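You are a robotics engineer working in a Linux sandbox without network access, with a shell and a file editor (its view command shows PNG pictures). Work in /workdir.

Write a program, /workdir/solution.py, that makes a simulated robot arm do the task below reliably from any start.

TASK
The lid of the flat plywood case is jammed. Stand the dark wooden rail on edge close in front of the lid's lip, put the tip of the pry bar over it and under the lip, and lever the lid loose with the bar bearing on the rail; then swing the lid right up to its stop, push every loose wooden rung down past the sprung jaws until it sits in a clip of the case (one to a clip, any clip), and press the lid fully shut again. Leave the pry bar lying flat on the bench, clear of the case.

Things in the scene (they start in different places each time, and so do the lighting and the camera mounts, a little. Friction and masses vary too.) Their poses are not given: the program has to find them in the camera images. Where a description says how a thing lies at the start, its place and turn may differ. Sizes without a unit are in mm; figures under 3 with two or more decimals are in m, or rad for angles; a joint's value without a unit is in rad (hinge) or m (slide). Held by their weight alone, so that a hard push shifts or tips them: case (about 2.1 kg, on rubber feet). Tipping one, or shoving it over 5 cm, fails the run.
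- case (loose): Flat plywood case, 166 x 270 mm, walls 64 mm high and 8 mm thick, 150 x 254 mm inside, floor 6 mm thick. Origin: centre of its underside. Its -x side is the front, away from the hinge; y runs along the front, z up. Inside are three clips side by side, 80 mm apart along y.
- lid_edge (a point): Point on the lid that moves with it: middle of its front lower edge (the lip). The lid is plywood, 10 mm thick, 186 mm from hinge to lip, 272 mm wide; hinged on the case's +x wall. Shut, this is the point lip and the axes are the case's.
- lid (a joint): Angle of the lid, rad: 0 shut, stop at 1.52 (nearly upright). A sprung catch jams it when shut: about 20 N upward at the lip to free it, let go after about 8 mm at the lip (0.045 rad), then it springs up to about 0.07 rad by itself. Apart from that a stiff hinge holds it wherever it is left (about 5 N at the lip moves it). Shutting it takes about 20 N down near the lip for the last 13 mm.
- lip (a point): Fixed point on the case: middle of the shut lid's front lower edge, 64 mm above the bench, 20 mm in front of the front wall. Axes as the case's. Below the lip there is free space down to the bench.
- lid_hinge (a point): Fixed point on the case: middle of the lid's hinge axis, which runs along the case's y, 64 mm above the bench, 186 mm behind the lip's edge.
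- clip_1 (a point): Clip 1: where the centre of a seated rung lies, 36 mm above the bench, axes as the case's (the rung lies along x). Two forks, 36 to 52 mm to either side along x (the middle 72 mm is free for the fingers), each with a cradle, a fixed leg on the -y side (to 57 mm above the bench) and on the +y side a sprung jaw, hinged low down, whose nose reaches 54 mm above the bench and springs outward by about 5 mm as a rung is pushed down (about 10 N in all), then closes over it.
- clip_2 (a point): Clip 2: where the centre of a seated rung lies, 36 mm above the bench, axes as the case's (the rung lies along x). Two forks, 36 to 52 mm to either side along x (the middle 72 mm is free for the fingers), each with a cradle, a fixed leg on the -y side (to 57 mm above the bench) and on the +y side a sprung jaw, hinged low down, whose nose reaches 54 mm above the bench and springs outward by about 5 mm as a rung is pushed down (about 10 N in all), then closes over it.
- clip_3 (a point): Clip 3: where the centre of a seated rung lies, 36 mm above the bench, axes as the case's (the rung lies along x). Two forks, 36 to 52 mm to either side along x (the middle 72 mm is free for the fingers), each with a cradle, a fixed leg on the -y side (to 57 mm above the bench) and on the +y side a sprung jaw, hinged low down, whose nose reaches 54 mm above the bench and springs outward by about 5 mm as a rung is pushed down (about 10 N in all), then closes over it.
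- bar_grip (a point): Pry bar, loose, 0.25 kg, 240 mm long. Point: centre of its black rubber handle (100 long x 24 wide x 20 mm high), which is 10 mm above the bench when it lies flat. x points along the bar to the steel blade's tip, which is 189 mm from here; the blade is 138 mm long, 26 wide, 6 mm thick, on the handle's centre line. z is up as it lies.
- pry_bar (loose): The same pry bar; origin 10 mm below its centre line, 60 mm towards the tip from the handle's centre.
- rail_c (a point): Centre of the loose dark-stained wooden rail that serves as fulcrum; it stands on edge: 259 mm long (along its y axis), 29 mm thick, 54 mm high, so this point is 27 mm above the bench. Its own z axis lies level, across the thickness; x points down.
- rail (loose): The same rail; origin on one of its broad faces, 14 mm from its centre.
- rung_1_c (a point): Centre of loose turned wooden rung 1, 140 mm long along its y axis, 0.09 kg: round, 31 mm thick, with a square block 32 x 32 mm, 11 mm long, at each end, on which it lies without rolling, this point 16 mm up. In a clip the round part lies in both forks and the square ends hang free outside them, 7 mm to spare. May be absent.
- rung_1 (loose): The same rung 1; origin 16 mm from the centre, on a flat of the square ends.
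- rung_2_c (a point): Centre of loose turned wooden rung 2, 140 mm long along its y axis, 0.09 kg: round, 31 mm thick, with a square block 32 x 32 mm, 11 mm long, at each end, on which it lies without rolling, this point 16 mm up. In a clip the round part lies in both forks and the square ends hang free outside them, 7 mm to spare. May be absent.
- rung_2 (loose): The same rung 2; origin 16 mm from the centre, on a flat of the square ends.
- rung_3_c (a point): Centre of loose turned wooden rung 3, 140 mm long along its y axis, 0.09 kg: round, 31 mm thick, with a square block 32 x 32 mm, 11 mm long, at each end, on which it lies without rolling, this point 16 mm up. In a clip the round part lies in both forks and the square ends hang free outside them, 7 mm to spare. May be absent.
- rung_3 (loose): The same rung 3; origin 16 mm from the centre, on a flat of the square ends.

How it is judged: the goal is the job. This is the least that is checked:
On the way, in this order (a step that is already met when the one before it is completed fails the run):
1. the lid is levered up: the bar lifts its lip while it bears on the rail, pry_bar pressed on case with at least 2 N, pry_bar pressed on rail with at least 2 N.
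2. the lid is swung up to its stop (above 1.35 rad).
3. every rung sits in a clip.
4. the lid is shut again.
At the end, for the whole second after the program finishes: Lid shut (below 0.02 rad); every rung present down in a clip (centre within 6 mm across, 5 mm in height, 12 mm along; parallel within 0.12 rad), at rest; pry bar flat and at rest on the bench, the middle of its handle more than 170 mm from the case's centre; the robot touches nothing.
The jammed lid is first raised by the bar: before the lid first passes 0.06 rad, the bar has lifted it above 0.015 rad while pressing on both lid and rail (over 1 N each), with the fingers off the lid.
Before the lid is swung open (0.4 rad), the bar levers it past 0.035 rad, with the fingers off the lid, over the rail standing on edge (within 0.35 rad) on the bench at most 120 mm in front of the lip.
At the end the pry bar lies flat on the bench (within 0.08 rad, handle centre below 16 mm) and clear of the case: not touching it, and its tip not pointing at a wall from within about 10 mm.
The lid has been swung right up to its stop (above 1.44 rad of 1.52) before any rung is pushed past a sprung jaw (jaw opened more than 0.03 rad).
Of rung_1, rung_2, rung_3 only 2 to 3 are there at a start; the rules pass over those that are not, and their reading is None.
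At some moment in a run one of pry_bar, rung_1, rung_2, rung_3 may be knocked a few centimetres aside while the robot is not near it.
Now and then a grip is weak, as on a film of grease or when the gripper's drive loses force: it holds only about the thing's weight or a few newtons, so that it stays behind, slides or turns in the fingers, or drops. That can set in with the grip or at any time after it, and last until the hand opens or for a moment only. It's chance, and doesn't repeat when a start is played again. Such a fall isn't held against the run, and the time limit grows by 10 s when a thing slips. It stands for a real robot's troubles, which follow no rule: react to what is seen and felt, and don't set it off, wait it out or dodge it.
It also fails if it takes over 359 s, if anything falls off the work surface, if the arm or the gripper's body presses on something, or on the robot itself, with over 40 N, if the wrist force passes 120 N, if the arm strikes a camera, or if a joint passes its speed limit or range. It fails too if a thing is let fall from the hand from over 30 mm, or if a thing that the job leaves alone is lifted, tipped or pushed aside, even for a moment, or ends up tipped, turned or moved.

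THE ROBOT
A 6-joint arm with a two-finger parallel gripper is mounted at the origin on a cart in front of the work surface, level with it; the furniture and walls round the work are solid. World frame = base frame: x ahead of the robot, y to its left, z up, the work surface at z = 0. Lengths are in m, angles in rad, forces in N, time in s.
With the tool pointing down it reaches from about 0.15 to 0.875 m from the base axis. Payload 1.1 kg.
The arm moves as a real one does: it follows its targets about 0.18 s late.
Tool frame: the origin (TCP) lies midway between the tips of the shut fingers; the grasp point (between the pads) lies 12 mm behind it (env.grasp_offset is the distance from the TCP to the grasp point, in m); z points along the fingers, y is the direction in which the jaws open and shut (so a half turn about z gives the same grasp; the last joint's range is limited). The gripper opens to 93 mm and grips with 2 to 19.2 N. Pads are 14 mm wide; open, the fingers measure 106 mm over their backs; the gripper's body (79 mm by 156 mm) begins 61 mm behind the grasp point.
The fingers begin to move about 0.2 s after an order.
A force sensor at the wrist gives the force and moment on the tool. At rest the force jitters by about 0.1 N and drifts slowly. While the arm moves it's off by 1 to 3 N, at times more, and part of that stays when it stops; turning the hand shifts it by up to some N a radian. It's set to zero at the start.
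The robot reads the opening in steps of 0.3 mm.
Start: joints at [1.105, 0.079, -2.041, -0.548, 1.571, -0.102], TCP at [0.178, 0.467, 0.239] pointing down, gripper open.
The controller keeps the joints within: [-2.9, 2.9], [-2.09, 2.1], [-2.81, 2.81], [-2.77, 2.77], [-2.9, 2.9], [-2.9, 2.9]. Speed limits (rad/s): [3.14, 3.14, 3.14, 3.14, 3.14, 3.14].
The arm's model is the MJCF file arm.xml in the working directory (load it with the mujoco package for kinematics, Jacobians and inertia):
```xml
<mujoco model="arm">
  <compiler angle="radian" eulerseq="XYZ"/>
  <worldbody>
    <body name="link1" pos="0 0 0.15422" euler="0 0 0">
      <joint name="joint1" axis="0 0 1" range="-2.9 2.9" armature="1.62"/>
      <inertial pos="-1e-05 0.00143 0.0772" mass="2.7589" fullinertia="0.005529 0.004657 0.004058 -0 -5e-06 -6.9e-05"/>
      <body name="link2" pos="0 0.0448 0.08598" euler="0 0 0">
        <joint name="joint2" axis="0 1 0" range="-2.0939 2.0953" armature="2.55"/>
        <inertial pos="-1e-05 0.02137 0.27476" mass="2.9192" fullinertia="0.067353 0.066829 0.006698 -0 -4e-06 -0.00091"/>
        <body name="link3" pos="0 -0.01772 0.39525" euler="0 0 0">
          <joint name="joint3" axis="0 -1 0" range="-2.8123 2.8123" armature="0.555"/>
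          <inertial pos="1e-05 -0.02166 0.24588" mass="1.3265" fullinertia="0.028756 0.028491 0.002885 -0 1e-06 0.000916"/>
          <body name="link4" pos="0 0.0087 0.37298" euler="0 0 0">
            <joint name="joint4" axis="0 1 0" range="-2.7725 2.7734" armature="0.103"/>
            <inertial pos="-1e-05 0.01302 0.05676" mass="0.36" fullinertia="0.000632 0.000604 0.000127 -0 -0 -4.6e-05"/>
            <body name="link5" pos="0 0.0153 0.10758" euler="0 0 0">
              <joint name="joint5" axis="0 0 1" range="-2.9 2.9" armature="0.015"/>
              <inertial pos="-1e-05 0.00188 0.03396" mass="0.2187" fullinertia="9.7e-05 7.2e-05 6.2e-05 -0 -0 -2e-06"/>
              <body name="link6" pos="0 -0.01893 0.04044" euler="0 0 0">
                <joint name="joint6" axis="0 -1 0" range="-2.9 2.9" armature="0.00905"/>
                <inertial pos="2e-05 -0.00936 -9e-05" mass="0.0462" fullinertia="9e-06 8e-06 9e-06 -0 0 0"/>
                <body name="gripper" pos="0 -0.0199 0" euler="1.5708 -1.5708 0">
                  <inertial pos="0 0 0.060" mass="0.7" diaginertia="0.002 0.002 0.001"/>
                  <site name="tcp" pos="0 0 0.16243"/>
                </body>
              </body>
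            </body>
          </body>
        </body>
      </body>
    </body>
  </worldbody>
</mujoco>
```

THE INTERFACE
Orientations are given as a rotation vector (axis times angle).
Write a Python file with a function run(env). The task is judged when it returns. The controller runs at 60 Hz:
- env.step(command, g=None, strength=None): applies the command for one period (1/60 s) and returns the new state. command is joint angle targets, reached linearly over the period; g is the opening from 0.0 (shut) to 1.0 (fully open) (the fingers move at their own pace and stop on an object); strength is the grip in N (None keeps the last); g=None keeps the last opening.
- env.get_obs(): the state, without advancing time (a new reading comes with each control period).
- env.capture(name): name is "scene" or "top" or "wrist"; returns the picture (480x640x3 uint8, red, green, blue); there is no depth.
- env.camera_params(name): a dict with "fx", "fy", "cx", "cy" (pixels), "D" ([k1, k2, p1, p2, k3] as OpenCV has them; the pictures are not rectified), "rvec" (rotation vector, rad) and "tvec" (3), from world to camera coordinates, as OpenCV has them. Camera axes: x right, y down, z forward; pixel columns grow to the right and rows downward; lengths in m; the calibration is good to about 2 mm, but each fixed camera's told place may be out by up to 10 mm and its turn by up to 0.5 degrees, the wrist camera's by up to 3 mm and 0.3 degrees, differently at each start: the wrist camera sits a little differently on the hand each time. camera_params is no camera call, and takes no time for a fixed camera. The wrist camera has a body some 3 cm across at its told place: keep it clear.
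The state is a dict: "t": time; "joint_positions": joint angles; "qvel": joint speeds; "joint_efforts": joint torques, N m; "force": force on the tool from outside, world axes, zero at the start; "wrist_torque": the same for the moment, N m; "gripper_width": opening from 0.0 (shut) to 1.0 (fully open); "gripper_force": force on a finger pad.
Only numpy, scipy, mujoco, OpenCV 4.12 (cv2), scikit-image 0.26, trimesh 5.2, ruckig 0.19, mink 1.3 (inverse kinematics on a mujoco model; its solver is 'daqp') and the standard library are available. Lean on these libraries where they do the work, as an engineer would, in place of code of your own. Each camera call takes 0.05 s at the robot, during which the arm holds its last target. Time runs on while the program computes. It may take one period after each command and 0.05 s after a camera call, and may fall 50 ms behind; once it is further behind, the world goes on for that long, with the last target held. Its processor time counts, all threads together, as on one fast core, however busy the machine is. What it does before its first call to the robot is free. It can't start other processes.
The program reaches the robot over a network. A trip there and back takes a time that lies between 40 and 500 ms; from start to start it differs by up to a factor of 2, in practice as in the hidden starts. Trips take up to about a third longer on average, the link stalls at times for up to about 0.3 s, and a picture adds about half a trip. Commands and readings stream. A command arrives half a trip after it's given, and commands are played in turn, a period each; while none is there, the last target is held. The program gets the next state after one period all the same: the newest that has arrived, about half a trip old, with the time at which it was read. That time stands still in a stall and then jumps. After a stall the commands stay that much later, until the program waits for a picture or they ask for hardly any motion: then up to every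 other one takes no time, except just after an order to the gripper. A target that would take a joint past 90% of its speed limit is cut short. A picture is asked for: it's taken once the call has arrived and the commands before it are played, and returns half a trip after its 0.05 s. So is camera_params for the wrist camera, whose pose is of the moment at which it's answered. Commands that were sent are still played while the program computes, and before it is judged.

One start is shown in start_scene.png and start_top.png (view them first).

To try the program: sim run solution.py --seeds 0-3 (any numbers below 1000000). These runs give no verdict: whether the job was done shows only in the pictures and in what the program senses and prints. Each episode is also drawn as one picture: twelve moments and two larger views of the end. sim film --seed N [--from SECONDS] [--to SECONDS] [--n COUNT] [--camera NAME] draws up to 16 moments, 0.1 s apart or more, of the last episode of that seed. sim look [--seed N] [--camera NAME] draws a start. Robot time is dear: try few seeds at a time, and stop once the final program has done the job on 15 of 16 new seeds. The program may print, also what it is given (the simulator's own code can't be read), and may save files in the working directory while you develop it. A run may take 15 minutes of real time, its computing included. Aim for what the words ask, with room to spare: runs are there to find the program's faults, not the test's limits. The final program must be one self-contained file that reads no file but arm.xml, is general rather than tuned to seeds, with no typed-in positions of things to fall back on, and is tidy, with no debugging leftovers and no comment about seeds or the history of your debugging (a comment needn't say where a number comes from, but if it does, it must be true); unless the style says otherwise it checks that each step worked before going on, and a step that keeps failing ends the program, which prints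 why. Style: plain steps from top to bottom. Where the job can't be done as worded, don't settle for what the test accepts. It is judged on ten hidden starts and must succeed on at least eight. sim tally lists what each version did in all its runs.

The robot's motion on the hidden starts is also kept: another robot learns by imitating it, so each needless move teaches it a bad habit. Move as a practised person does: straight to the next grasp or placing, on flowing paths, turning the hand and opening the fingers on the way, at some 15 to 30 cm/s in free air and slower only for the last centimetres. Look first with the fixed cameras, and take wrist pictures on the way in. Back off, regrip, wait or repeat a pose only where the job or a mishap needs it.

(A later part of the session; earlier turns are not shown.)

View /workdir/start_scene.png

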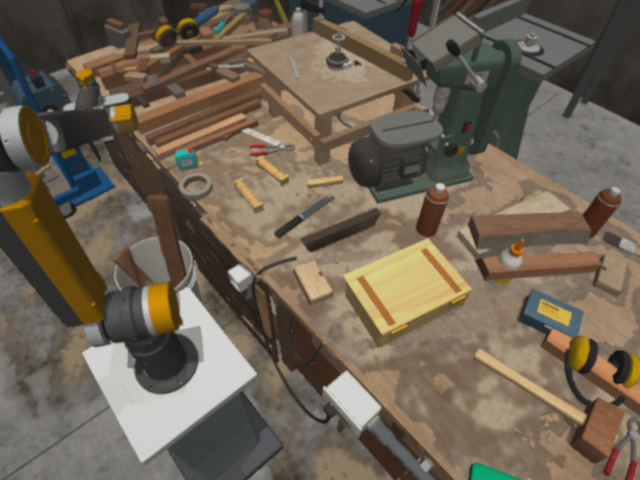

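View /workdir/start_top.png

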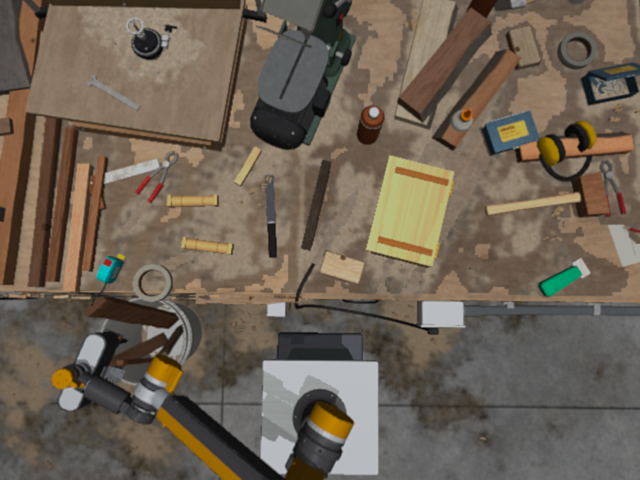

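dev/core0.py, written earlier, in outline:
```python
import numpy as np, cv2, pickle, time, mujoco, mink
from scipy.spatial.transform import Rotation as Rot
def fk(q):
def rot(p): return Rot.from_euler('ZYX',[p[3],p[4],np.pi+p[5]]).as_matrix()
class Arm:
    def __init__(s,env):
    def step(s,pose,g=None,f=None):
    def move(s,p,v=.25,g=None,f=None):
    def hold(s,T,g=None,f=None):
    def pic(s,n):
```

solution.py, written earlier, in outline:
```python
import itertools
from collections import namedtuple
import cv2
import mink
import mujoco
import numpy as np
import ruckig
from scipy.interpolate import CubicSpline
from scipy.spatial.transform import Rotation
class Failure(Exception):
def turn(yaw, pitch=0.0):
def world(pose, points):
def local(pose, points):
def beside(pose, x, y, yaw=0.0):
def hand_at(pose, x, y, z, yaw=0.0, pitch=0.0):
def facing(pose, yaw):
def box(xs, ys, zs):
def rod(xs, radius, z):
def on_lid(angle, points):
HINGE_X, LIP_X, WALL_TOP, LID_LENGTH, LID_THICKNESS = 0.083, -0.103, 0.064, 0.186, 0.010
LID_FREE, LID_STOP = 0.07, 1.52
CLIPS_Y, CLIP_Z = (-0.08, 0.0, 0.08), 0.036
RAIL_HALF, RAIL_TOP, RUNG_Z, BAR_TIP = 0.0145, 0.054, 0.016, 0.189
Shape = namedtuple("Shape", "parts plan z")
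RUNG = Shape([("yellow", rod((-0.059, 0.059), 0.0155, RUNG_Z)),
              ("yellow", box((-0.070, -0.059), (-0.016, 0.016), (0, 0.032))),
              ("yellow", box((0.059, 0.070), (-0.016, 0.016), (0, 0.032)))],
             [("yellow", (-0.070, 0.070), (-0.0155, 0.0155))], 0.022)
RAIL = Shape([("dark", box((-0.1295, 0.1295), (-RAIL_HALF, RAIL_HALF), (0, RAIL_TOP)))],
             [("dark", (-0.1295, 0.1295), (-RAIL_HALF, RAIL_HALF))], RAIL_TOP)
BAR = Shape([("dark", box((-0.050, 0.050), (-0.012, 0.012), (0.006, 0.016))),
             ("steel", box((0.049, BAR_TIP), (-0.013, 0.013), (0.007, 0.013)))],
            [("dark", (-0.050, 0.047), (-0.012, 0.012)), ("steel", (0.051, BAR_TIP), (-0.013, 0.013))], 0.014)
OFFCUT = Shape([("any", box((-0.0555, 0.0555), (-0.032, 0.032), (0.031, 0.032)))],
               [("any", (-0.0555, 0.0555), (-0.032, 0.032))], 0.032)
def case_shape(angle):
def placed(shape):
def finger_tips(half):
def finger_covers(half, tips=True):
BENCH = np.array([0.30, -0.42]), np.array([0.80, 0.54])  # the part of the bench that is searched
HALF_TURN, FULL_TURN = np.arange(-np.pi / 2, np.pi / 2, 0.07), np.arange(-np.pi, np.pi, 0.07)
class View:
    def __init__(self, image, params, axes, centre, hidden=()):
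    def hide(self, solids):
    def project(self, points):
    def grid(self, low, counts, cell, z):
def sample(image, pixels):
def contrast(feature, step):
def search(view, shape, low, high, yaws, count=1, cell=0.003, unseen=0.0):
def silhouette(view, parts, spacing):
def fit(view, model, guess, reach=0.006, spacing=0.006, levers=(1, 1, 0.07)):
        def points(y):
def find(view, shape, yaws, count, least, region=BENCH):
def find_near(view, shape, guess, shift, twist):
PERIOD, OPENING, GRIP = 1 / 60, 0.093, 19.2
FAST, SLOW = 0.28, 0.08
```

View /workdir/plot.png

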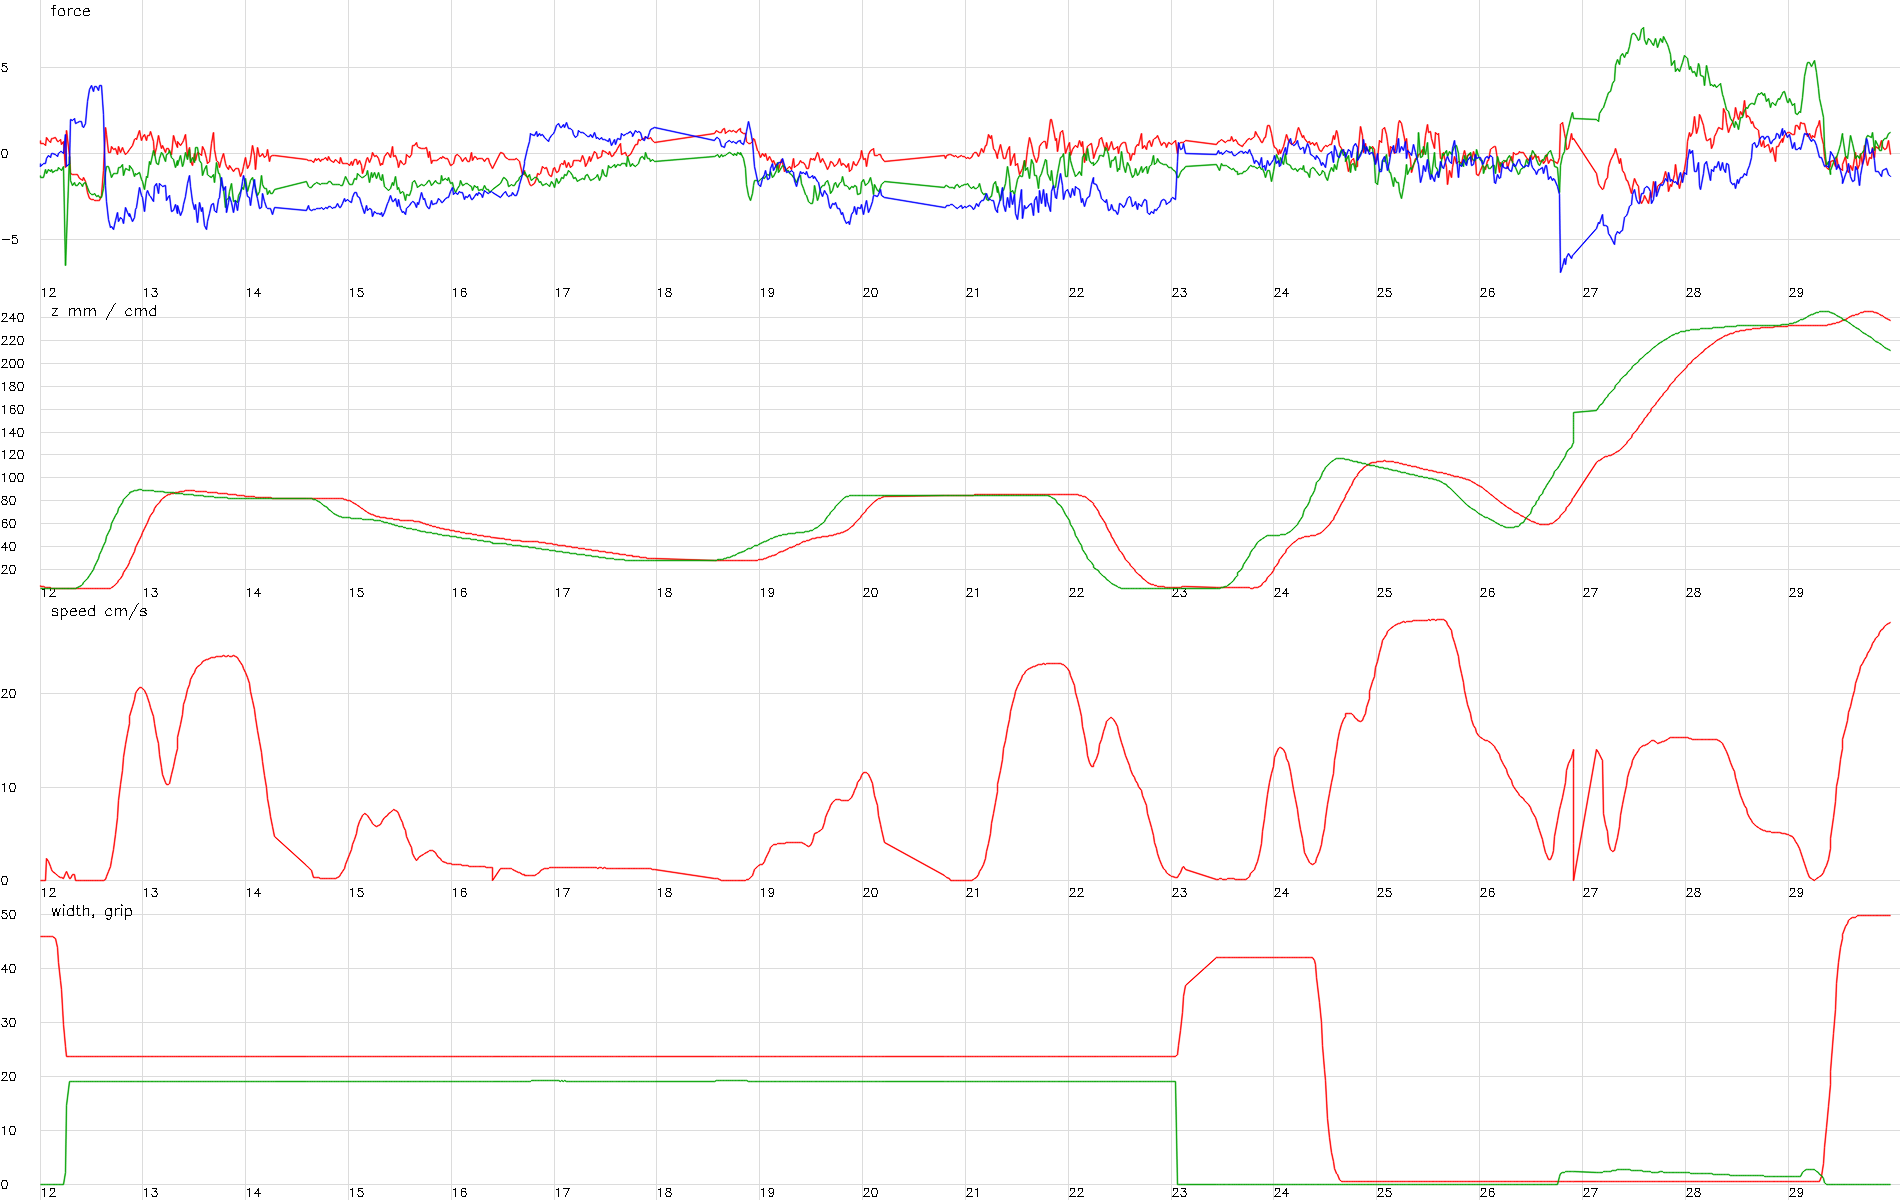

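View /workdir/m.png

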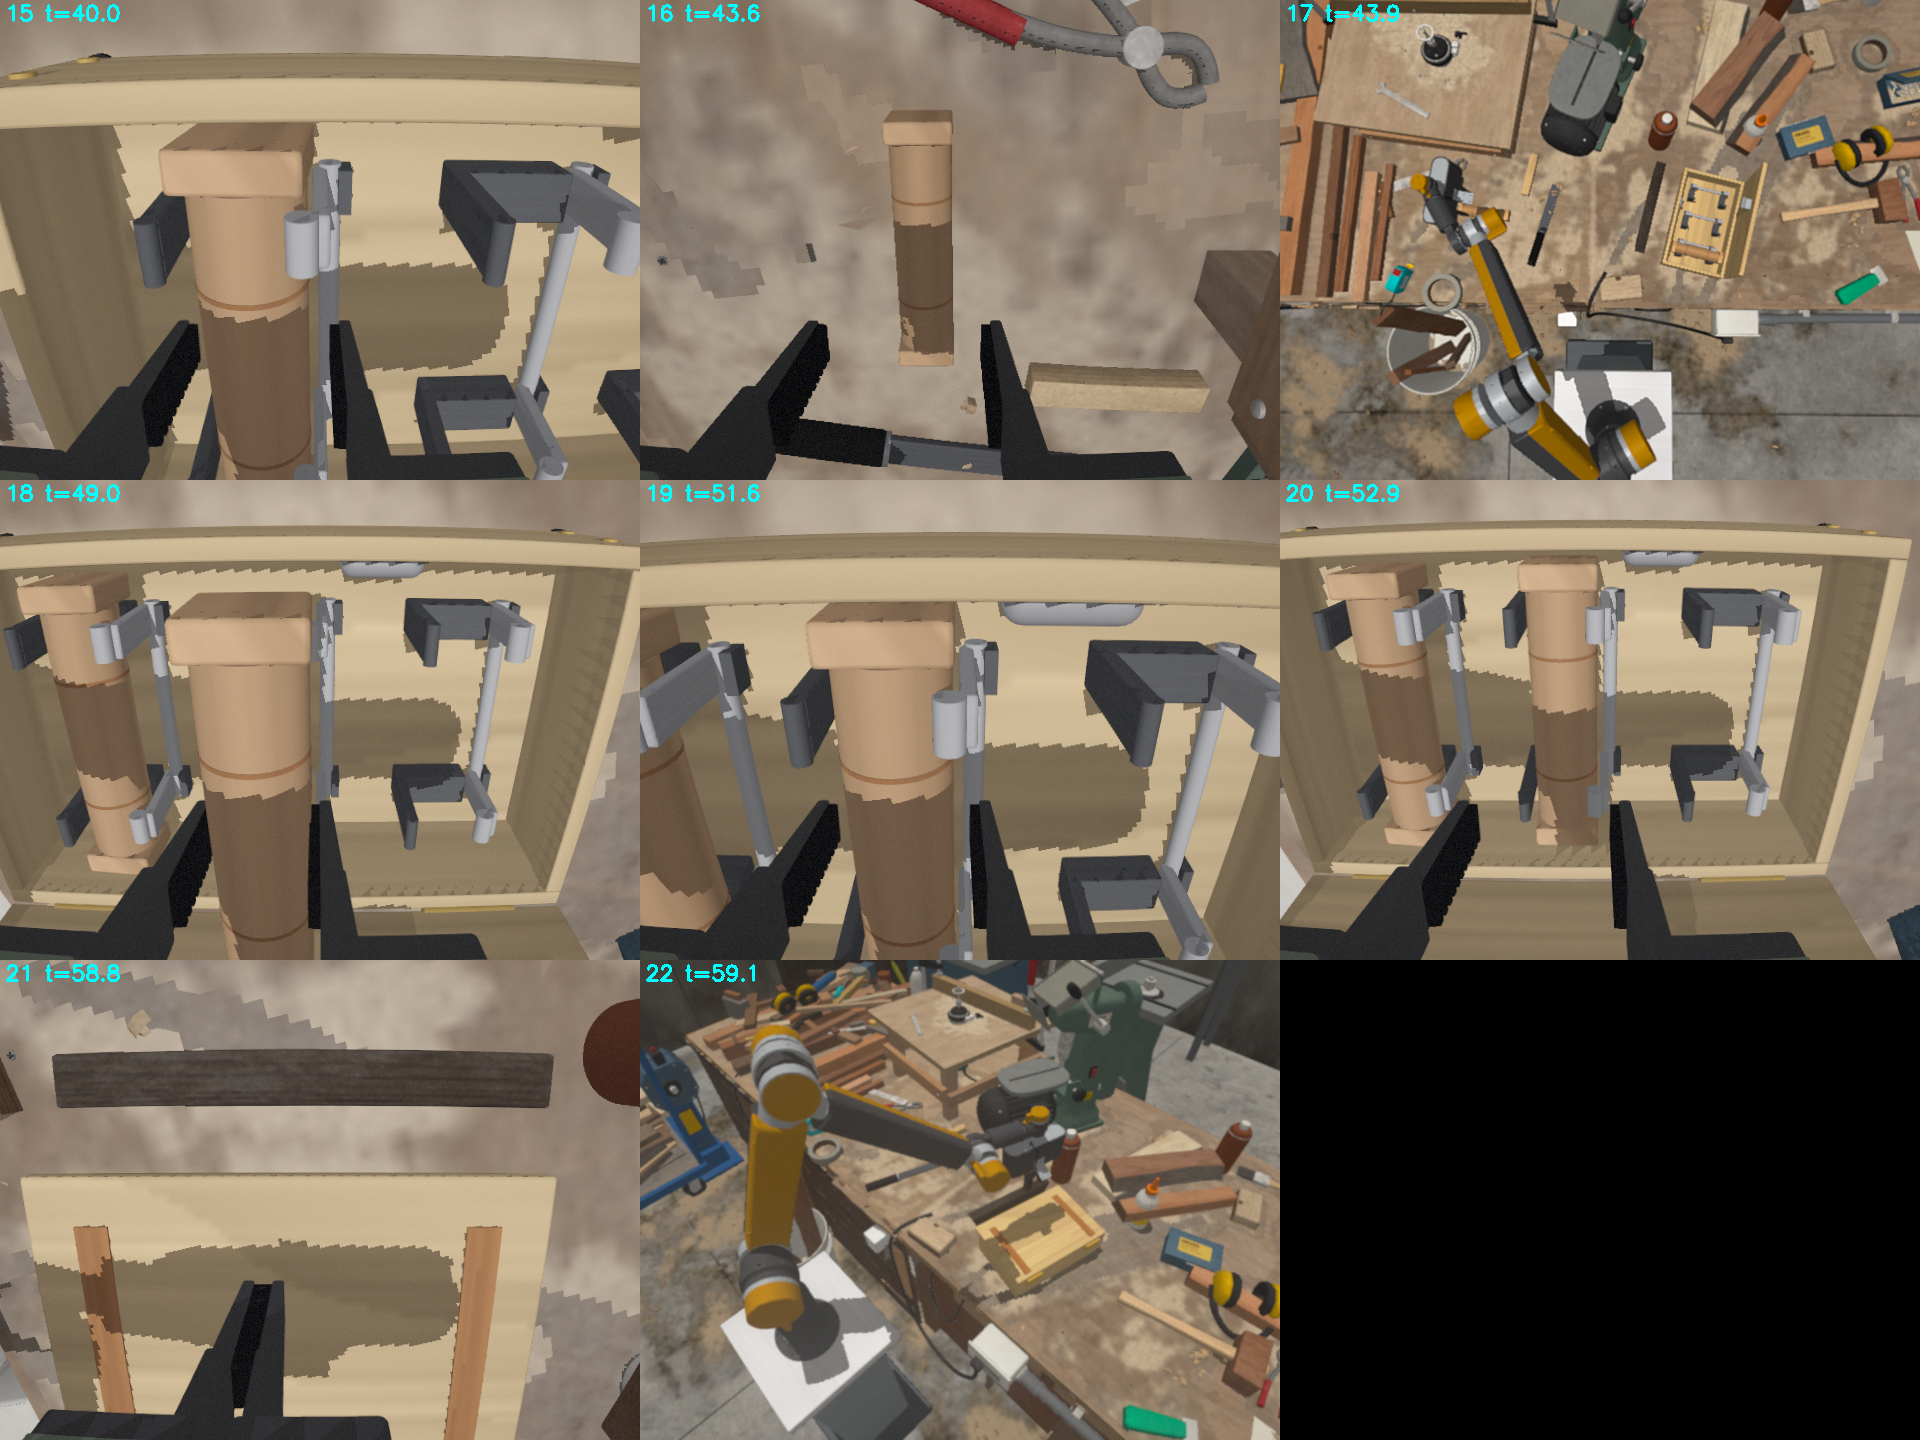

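```bash
cd /workdir; cat > dev/lib.py <<'E'
import sys,pickle,time; sys.path.insert(0,'.'); sys.path.insert(0,'dev')
from solution import *
import solution
from core0 import fk
np.set_printoptions(precision=4,suppress=True,linewidth=170)
def load(n): return pickle.load(open(f'runs/{n}.pkl','rb'))
def view(d,i): p=d['pics'][i]; return View(p[1],*p[2])
def draw(v,parts,im=None,col=(255,255,0)):
    im=v.image[...,::-1].copy() if im is None else im
    for _,q in parts: cv2.polylines(im,[cv2.convexHull(np.rint(v.project(q)*8).astype(np.int32))],True,col,1,16,3)
    return im
def tile(ims,n=3,name='m.png'):
    ims=[cv2.cvtColor(i,cv2.COLOR_GRAY2BGR) if i.ndim==2 else i for i in ims]
    while len(ims)%n: ims.append(ims[0]*0)
    cv2.imwrite(name,np.vstack([np.hstack(ims[i:i+n]) for i in range(0,len(ims),n)]))
E
cat > dev/t8.py <<'E'
from lib import *
L=pickle.load(open('data/looks.pkl','rb'))
def mk(k): im,c=L[k]; return View(im,c,*Robot.camera_pose(c))
D=[]
for s in range(48):
    top=mk(('top',s)); rail=find(top,RAIL,HALF_TURN,1,.5)[0]; case=find_case(top,rail); rungs=find(top,RUNG,HALF_TURN,4,.84)
    F=np.dstack([(-top.features['steel']*.15-top.features['yellow']*.07),top.features['yellow']*.07])
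    c=np.median(sample(F,top.project(world(case,box(np.linspace(-.07,.07,9),np.linspace(-.07,.07,9),(.074,))))[None])[0],0)
    r=[np.median(sample(F,top.project(world(p,box(np.linspace(-.05,.05,19),(-.004,0,.004),(.025,))))[None])[0],0) for p in rungs]
    D.append(r[0]-c); print(s,c,np.array(r-c).round(3).tolist())
print(np.sort(np.linalg.norm(D,axis=1)))
d=load(0); v=view(d,2); top=view(d,1); rail=find(top,RAIL,HALF_TURN,1,.5)[0]; case=find_case(top,rail)
c2=fit(v,placed(case_shape(0)),case,.025)[0]; c2=fit(v,placed(case_shape(0)),c2)[0]; ims=[]
for i in (2,8,10,11,22):
    v=view(d,i); r=fit(v,lambda x:placed(case_shape(x[0]))(c2),[.05],.015,levers=(.1,)); r4=fit(v,lambda x:placed(case_shape(x[3]))(x[:3]),[*c2,.05],.015,levers=(1,1,.1,.1)); print(i,r,r4[0]-[*c2,0],r4[1])
    ims.append(cv2.resize(draw(v,placed(case_shape(r[0][0]))(c2))[200:350,310:510],None,fx=3.2,fy=3.2))
for i in (13,17):
    v=view(d,i); r4=fit(v,lambda x:placed(case_shape(x[3]))(x[:3]),[*case,1.45],.02,levers=(1,1,.1,.1)); print(i,r4[0]-[*case,0],r4[1])
ims.append(cv2.resize(draw(v,placed(case_shape(r4[0][3]))(r4[0][:3]))[140:290,330:530],None,fx=3.2,fy=3.2))
for i in (14,15,18):
    v=view(d,i); ims.append(np.clip((-v.features['steel']*.15-v.features['yellow']*.07)*800,0,255).astype(np.uint8))
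tile(ims)
E
python dev/t8.py
```

View /workdir/m.png

```text
0 [0.18   0.3862] [[0.10499999672174454, 0.013000000268220901], [0.10499999672174454, 0.014999999664723873]]
1 [0.1669 0.48  ] [[0.10000000149011612, 0.07000000029802322], [0.0989999994635582, 0.06800000369548798]]
2 [0.1706 0.4165] [[0.06300000101327896, 0.07900000363588333], [0.061000000685453415, 0.07900000363588333]]
3 [0.1957 0.3789] [[0.03099999949336052, 0.035999998450279236], [0.03099999949336052, 0.03500000014901161]]
4 [-0.0036  0.4148] [[0.16200000047683716, 0.029999999329447746], [0.16500000655651093, 0.03200000151991844], [0.16300000250339508, 0.03099999949336052]]
5 [0.0298 0.4223] [[0.21400000154972076, 0.05700000002980232], [0.21400000154972076, 0.05700000002980232]]
6 [0.2013 0.3394] [[-0.02800000086426735, 0.05900000035762787], [-0.02199999988079071, 0.057999998331069946]]
7 [0.1584 0.3732] [[0.10999999940395355, 0.1120000034570694], [0.10999999940395355, 0.11299999803304672]]
8 [0.1168 0.4427] [[-0.03400000184774399, 0.0560000017285347], [-0.03099999949336052, 0.054999999701976776]]
9 [0.039  0.4168] [[0.2549999952316284, 0.054999999701976776], [0.2549999952316284, 0.05700000002980232], [0.2549999952316284, 0.057999998331069946]]
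10 [0.1909 0.3788] [[0.08799999952316284, 0.09000000357627869], [0.0860000029206276, 0.09000000357627869], [0.0860000029206276, 0.08900000154972076]]
11 [0.1747 0.3992] [[0.10499999672174454, 0.050999999046325684], [0.10400000214576721, 0.050999999046325684]]
12 [0.1106 0.4264] [[0.14100000262260437, 0.0020000000949949026], [0.14100000262260437, -0.0020000000949949026], [0.14100000262260437, 0.0020000000949949026]]
13 [0.2096 0.3427] [[0.03400000184774399, 0.12999999523162842], [0.032999999821186066, 0.13199999928474426], [0.03400000184774399, 0.1289999932050705]]
14 [0.1876 0.3749] [[0.06700000166893005, 0.08699999749660492], [0.06599999964237213, 0.08799999952316284]]
15 [0.1043 0.3997] [[0.1289999932050705, 0.02500000037252903], [0.12800000607967377, 0.028999999165534973]]
16 [0.1205 0.4012] [[0.11699999868869781, 0.10300000011920929], [0.11800000071525574, 0.10400000214576721]]
17 [0.2118 0.4441] [[0.07699999958276749, 0.07599999755620956], [0.07599999755620956, 0.0729999989271164]]
18 [0.2313 0.4057] [[-0.012000000104308128, 0.07800000160932541], [-0.012000000104308128, 0.07699999958276749]]
19 [0.158 0.426] [[0.11599999666213989, -0.006000000052154064], [0.11500000208616257, -0.004999999888241291]]
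20 [0.1703 0.398 ] [[0.07400000095367432, 0.06499999761581421], [0.0729999989271164, 0.06800000369548798]]
21 [0.103  0.3831] [[0.16099999845027924, 0.017000000923871994], [0.16099999845027924, 0.017000000923871994], [0.16200000047683716, 0.019999999552965164]]
22 [0.0065 0.383 ] [[0.14000000059604645, 0.061000000685453415], [0.13199999928474426, 0.061000000685453415], [0.13500000536441803, 0.06300000101327896]]
23 [0.1884 0.4744] [[0.05700000002980232, 0.0729999989271164], [0.057999998331069946, 0.07100000232458115], [0.05700000002980232, 0.0689999982714653]]
24 [0.0092 0.3769] [[0.07999999821186066, 0.10400000214576721], [0.07699999958276749, 0.11100000143051147], [0.08299999684095383, 0.11299999803304672]]
25 [0.1952 0.3437] [[0.050999999046325684, 0.06800000369548798], [0.054999999701976776, 0.0689999982714653], [0.07900000363588333, 0.06400000303983688]]
26 [0.2097 0.3229] [[0.026000000536441803, 0.1340000033378601], [0.02500000037252903, 0.13300000131130219], [0.027000000700354576, 0.13600000739097595]]
27 [0.1832 0.3841] [[0.05999999865889549, 0.08900000154972076], [0.061000000685453415, 0.09300000220537186]]
28 [0.1429 0.3852] [[0.07100000232458115, 0.050999999046325684], [0.07100000232458115, 0.05400000140070915]]
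29 [0.2094 0.419 ] [[0.07100000232458115, 0.03999999910593033], [0.07100000232458115, 0.04100000113248825]]
30 [0.1725 0.4047] [[0.057999998331069946, 0.05999999865889549], [0.05999999865889549, 0.06199999898672104]]
31 [0.2002 0.3863] [[0.014000000432133675, 0.13500000536441803], [0.014999999664723873, 0.1340000033378601]]
32 [0.0771 0.3448] [[0.12600000202655792, 0.07400000095367432], [0.12600000202655792, 0.07100000232458115]]
33 [0.0377 0.3593] [[0.19200000166893005, 0.07400000095367432], [0.19200000166893005, 0.07500000298023224]]
34 [0.1202 0.3951] [[0.13099999725818634, 0.07900000363588333], [0.13199999928474426, 0.08100000023841858]]
35 [0.1948 0.3936] [[0.027000000700354576, 0.03500000014901161], [0.027000000700354576, 0.039000000804662704], [0.026000000536441803, 0.03700000047683716]]
36 [0.2012 0.4208] [[0.05999999865889549, 0.08399999886751175], [0.05999999865889549, 0.08100000023841858]]
37 [0.1609 0.3658] [[0.04699999839067459, 0.12700000405311584], [0.04699999839067459, 0.125], [0.04600000008940697, 0.12800000607967377]]
38 [0.0876 0.4092] [[0.1509999930858612, 0.0430000014603138], [0.15199999511241913, 0.041999999433755875], [0.15299999713897705, 0.04399999976158142]]
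39 [0.1362 0.3747] [[0.12700000405311584, 0.06800000369548798], [0.12800000607967377, 0.06800000369548798], [0.12800000607967377, 0.0689999982714653]]
40 [0.1908 0.3643] [[0.039000000804662704, 0.06700000166893005], [0.039000000804662704, 0.06800000369548798], [0.039000000804662704, 0.06700000166893005]]
41 [0.219  0.3899] [[0.04399999976158142, 0.07599999755620956], [0.04399999976158142, 0.07100000232458115]]
42 [0.1026 0.3754] [[0.1120000034570694, 0.10499999672174454], [0.11500000208616257, 0.10199999809265137]]
43 [0.2113 0.4393] [[-0.032999999821186066, 0.09799999743700027], [-0.035999998450279236, 0.09700000286102295], [-0.02199999988079071, 0.0989999994635582]]
44 [0.1832 0.4588] [[0.09399999678134918, 0.017999999225139618], [0.09399999678134918, 0.01600000075995922], [0.09399999678134918, 0.017000000923871994]]
45 [0.1844 0.4684] [[0.023000000044703484, 0.05700000002980232], [0.023000000044703484, 0.0560000017285347], [0.023000000044703484, 0.0560000017285347]]
46 [0.1477 0.4227] [[0.0729999989271164, 0.0860000029206276], [0.08100000023841858, 0.0860000029206276], [0.08500000089406967, 0.08699999749660492]]
47 [0.1544 0.3689] [[0.0949999988079071, 0.10899999737739563], [0.0949999988079071, 0.10999999940395355], [0.0949999988079071, 0.10899999737739563]]
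[0.0443 0.0472 0.061  0.0652 0.0652 0.0776 0.079  0.0816 0.0832 0.0851 0.0879 0.088  0.0926 0.096  0.0987 0.1004 0.1034 0.1036 0.1061 0.1076 0.1083 0.1098 0.1129 0.1162
 0.1169 0.1215 0.1253 0.1311 0.1312 0.1342 0.1353 0.1361 0.1361 0.141  0.1439 0.1446 0.146  0.1525 0.1532 0.1538 0.1557 0.1572 0.1573 0.1622 0.1648 0.2059 0.2215 0.261 ]
2 (array([-0.0003]), np.float64(0.953757225433526)) [ 0.      0.     -0.0001 -0.0007] 0.9593023255813954
8 (array([0.1007]), np.float64(0.9594668592331727)) [-0.0003  0.0004 -0.      0.0993] 0.9710982658959537
10 (array([0.1041]), np.float64(0.9652505356452369)) [-0.0003  0.0004 -0.0004  0.1023] 0.9708181891330453
11 (array([0.1027]), np.float64(0.9589971388006486)) [-0.0004  0.0004 -0.0004  0.1018] 0.9706780544547148
22 (array([0.0227]), np.float64(0.9479768786127167)) [-0.0008  0.0003 -0.0014  0.0235] 0.9593023255813954
13 [-0.0076  0.0006 -0.0035  1.5164] 0.995575221238938
17 [-0.0075  0.0005 -0.0039  1.5165] 0.9955947136563876
```

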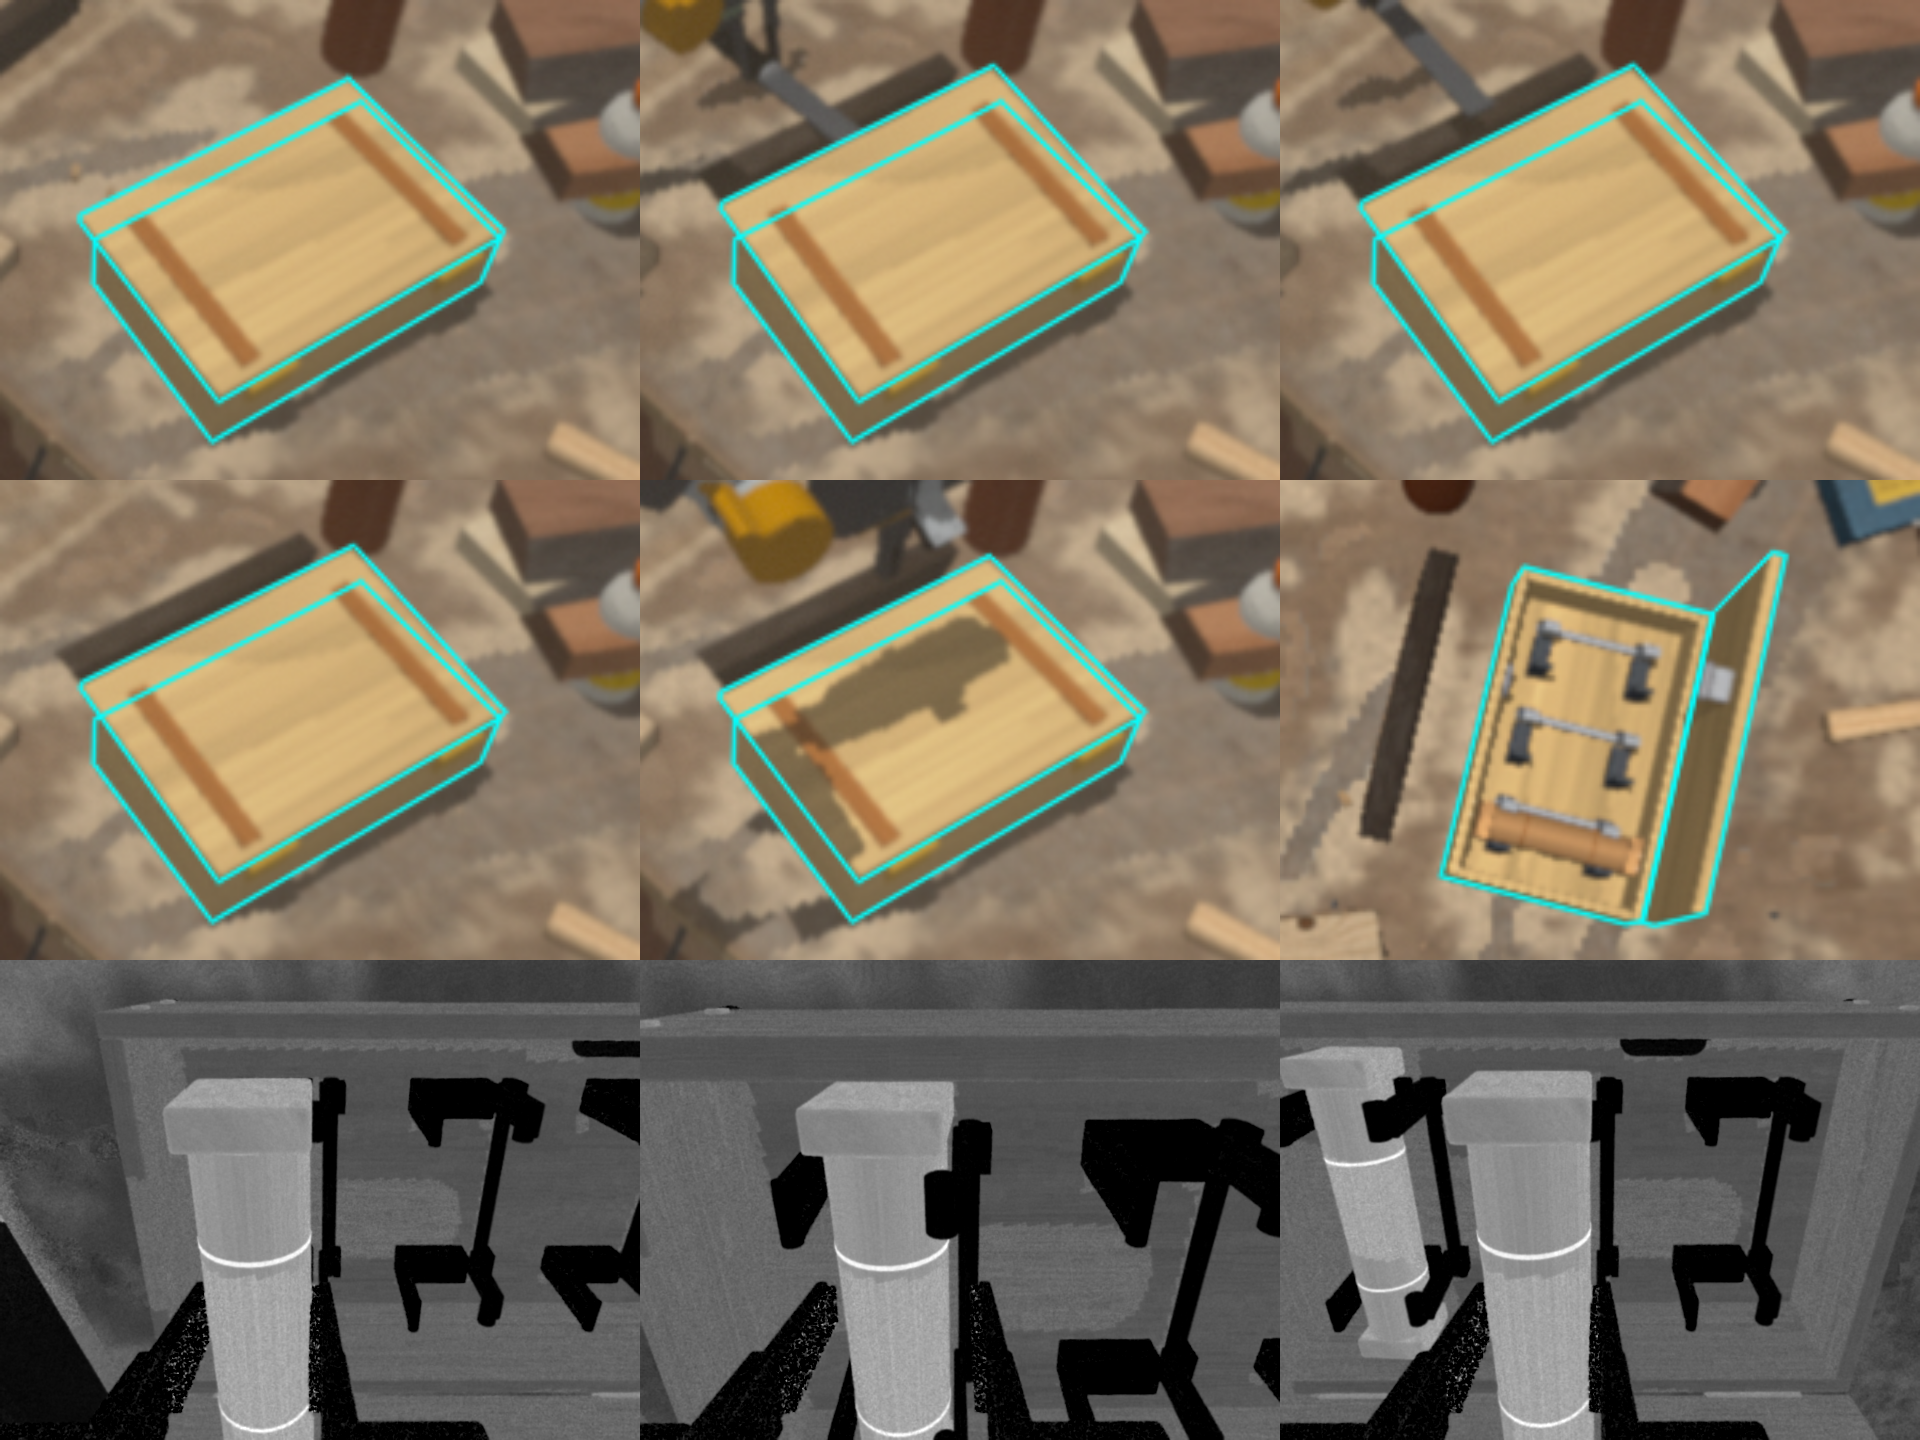

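```bash
cd /workdir; cat > dev/t9.py <<'E'
from lib import *
d=load(0); top=view(d,1); rail=find(top,RAIL,HALF_TURN,1,.5)[0]; case=find_case(top,rail)
v=view(d,21); print('shut',fit(v,lambda x:placed(case_shape(x[3]))(x[:3]),[*(case+[-.007,0,0]),.0],.008,levers=(1,1,.1,.1)))
# torque about the tool's y axis with and without the bar
for i in (3,5,6,9,11,12,14,18):
    o=d['pics'][i][3]; p,R=fk(o['joint_positions']); print(i,(R.T@o['force']).round(2),(R.T@o['wrist_torque']).round(3))
for l in d['log'][::4]:
    o=l[2]
    if 12<o['t']<13.3 or 22.4<o['t']<24: p,R=fk(o['joint_positions']); print('%.2f'%o['t'],p[2].round(4),(R.T@o['force']).round(2),(R.T@o['wrist_torque']).round(3))
ims=[]
B=Shape([("dark", box((-0.050, 0.046), (-0.012, 0.012), (0.013, 0.018))),("steel", box((0.053, BAR_TIP), (-0.013, 0.013), (0.007, 0.013)))],BAR.plan,BAR.z)
v=view(d,5); bar=find_near(v,BAR,find(top,BAR,FULL_TURN,1,.5)[0],.03,.1); print(bar,fit(v,placed(BAR),bar),fit(v,placed(B),bar))
ims.append(cv2.resize(draw(v,placed(B)(bar))[30:270,140:460],None,fx=2,fy=2));ims.append(cv2.resize(draw(v,placed(B)(bar))[200:440,140:460],None,fx=2,fy=2))
for i in (6,7,9):
    v=view(d,i); p,R=fk(d['pics'][i][3]['joint_positions']); R=R*[1,-1,-1]
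    m=lambda x:[(f,((q-[.032,0,.003])@turn(0,x[2]).T+[x[0],0,x[1]])@R.T+p) for f,q in B.parts]
    r=fit(v,m,[0,0,0],.006,levers=(1,1,.07)); print(r); ims.append(draw(v,m(r[0])))
tile(ims)
E
python dev/t9.py
```

View /workdir/m.png

```text
shut (array([ 0.5505, -0.2432, -1.814 , -0.0047]), np.float64(1.0))
3 [0.78 0.58 0.08] [-0.024  0.037  0.012]
5 [0.92 0.71 0.03] [-0.034  0.033  0.011]
6 [ 2.17 -0.09  2.71] [0.008 0.162 0.016]
9 [ 2.   -0.13  3.21] [0.006 0.065 0.019]
11 [ 1.04  0.58 -0.05] [-0.033  0.036  0.014]
12 [ 0.24 -0.33  0.12] [0.021 0.09  0.001]
14 [ 0.22 -0.08  1.1 ] [-0.003  0.113 -0.006]
18 [0.55 0.1  0.92] [0.012 0.132 0.006]
12.05 0.0045 [0.74 0.71 0.54] [-0.045  0.043  0.009]
12.12 0.0037 [ 1.12  0.61 -0.  ] [-0.03   0.045  0.005]
12.18 0.0034 [ 0.95  0.57 -0.01] [-0.035  0.038  0.01 ]
12.25 0.0032 [ 1.11  6.45 -1.11] [-1.059  0.067 -0.016]
12.32 0.0031 [-0.59  2.11 -1.94] [-0.338 -0.192  0.012]
12.38 0.0031 [-0.9   1.99 -1.87] [-0.333 -0.221  0.01 ]
12.44 0.0031 [-1.06  2.06 -1.76] [-0.338 -0.23   0.009]
12.52 0.0031 [-1.88  3.02 -3.61] [-0.49  -0.442  0.011]
12.57 0.0031 [-1.88  3.19 -3.97] [-0.508 -0.416  0.011]
12.65 0.0032 [1.28 0.37 2.75] [-0.027  0.086  0.01 ]
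12.72 0.0054 [0.58 1.   4.41] [-0.032  0.008  0.009]
12.78 0.0122 [0.34 0.71 3.7 ] [-0.033  0.023  0.011]
12.85 0.0226 [0.34 0.84 3.44] [-0.033  0.02   0.01 ]
12.92 0.0356 [1.17 1.05 3.7 ] [-0.039  0.03   0.01 ]
12.98 0.0493 [1.19 1.19 2.44] [-0.015  0.029  0.008]
13.04 0.0608 [1.4  1.04 2.12] [-0.048  0.013  0.005]
13.12 0.0733 [-0.11  0.04  1.92] [-0.001 -0.012  0.006]
13.18 0.081 [ 0.3  -0.15  1.86] [ 0.015 -0.033  0.002]
13.25 0.0852 [ 0.27 -0.13  2.5 ] [ 0.013 -0.041  0.002]
22.41 0.0514 [0.74 0.64 3.22] [-0.022  0.014  0.005]
22.48 0.0404 [0.71 0.86 3.51] [-0.035  0.005  0.003]
22.53 0.0322 [0.81 0.49 3.13] [-0.028  0.013  0.011]
22.61 0.0233 [-0.09  1.08  2.54] [-0.037  0.025  0.004]
22.68 0.0164 [0.89 1.07 3.21] [-0.029  0.013  0.011]
22.74 0.0108 [0.71 0.65 2.63] [-0.026  0.009  0.011]
22.81 0.007 [0.61 0.47 3.37] [-0.017  0.012  0.004]
22.87 0.0053 [ 1.1  -0.02  3.16] [-0.029 -0.     0.008]
22.94 0.0046 [0.77 0.39 2.73] [-0.029  0.021 -0.001]
23.01 0.0044 [0.72 0.61 2.61] [-0.035  0.024  0.008]
23.07 0.0044 [ 0.93  1.17 -0.68] [-0.039  0.058  0.007]
23.14 0.0049 [ 0.94  0.49 -0.04] [-0.03   0.042  0.015]
23.49 0.0042 [ 0.98  0.29 -0.1 ] [-0.038  0.041  0.012]
23.55 0.0041 [ 0.98  0.5  -0.15] [-0.029  0.041  0.015]
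23.62 0.004 [1.08 0.78 0.1 ] [-0.033  0.04   0.011]
23.69 0.0039 [ 0.76  0.95 -0.11] [-0.035  0.035  0.003]
23.76 0.0038 [ 1.08  0.47 -0.22] [-0.019  0.053  0.012]
23.82 0.0041 [1.48 0.4  0.39] [-0.036  0.049  0.008]
23.89 0.0076 [0.9  0.62 0.78] [-0.035  0.034  0.01 ]
23.96 0.0145 [1.85 0.46 0.68] [-0.033  0.04   0.015]
[ 0.4803  0.2159 -0.2902] (array([ 0.4803,  0.2159, -0.2902]), np.float64(0.9550561797752809)) (array([ 0.48  ,  0.2157, -0.2883]), np.float64(0.8545819660027822))
(array([-0.0012, -0.0029, -0.019 ]), np.float64(0.8810609159015473))
(array([-0.001 , -0.0028, -0.0272]), np.float64(0.8809523809523809))
(array([-0.0012, -0.0029, -0.0212]), np.float64(0.8809523809523809))
```

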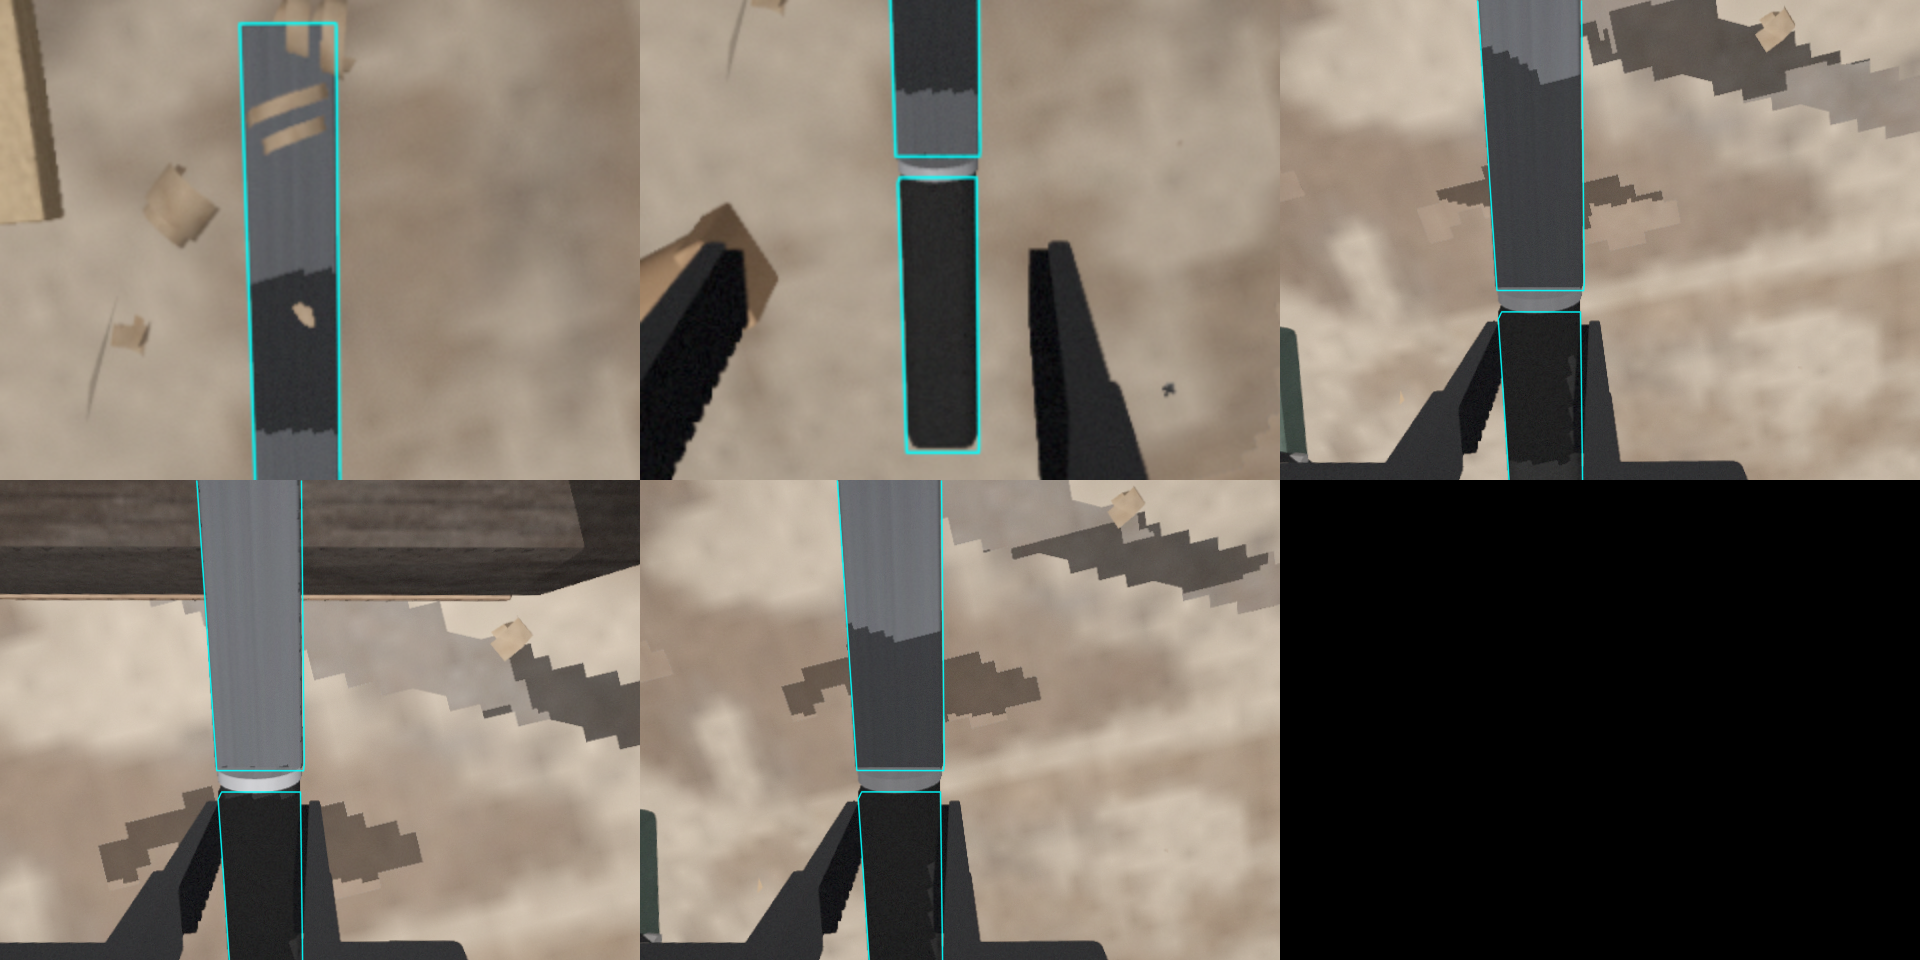

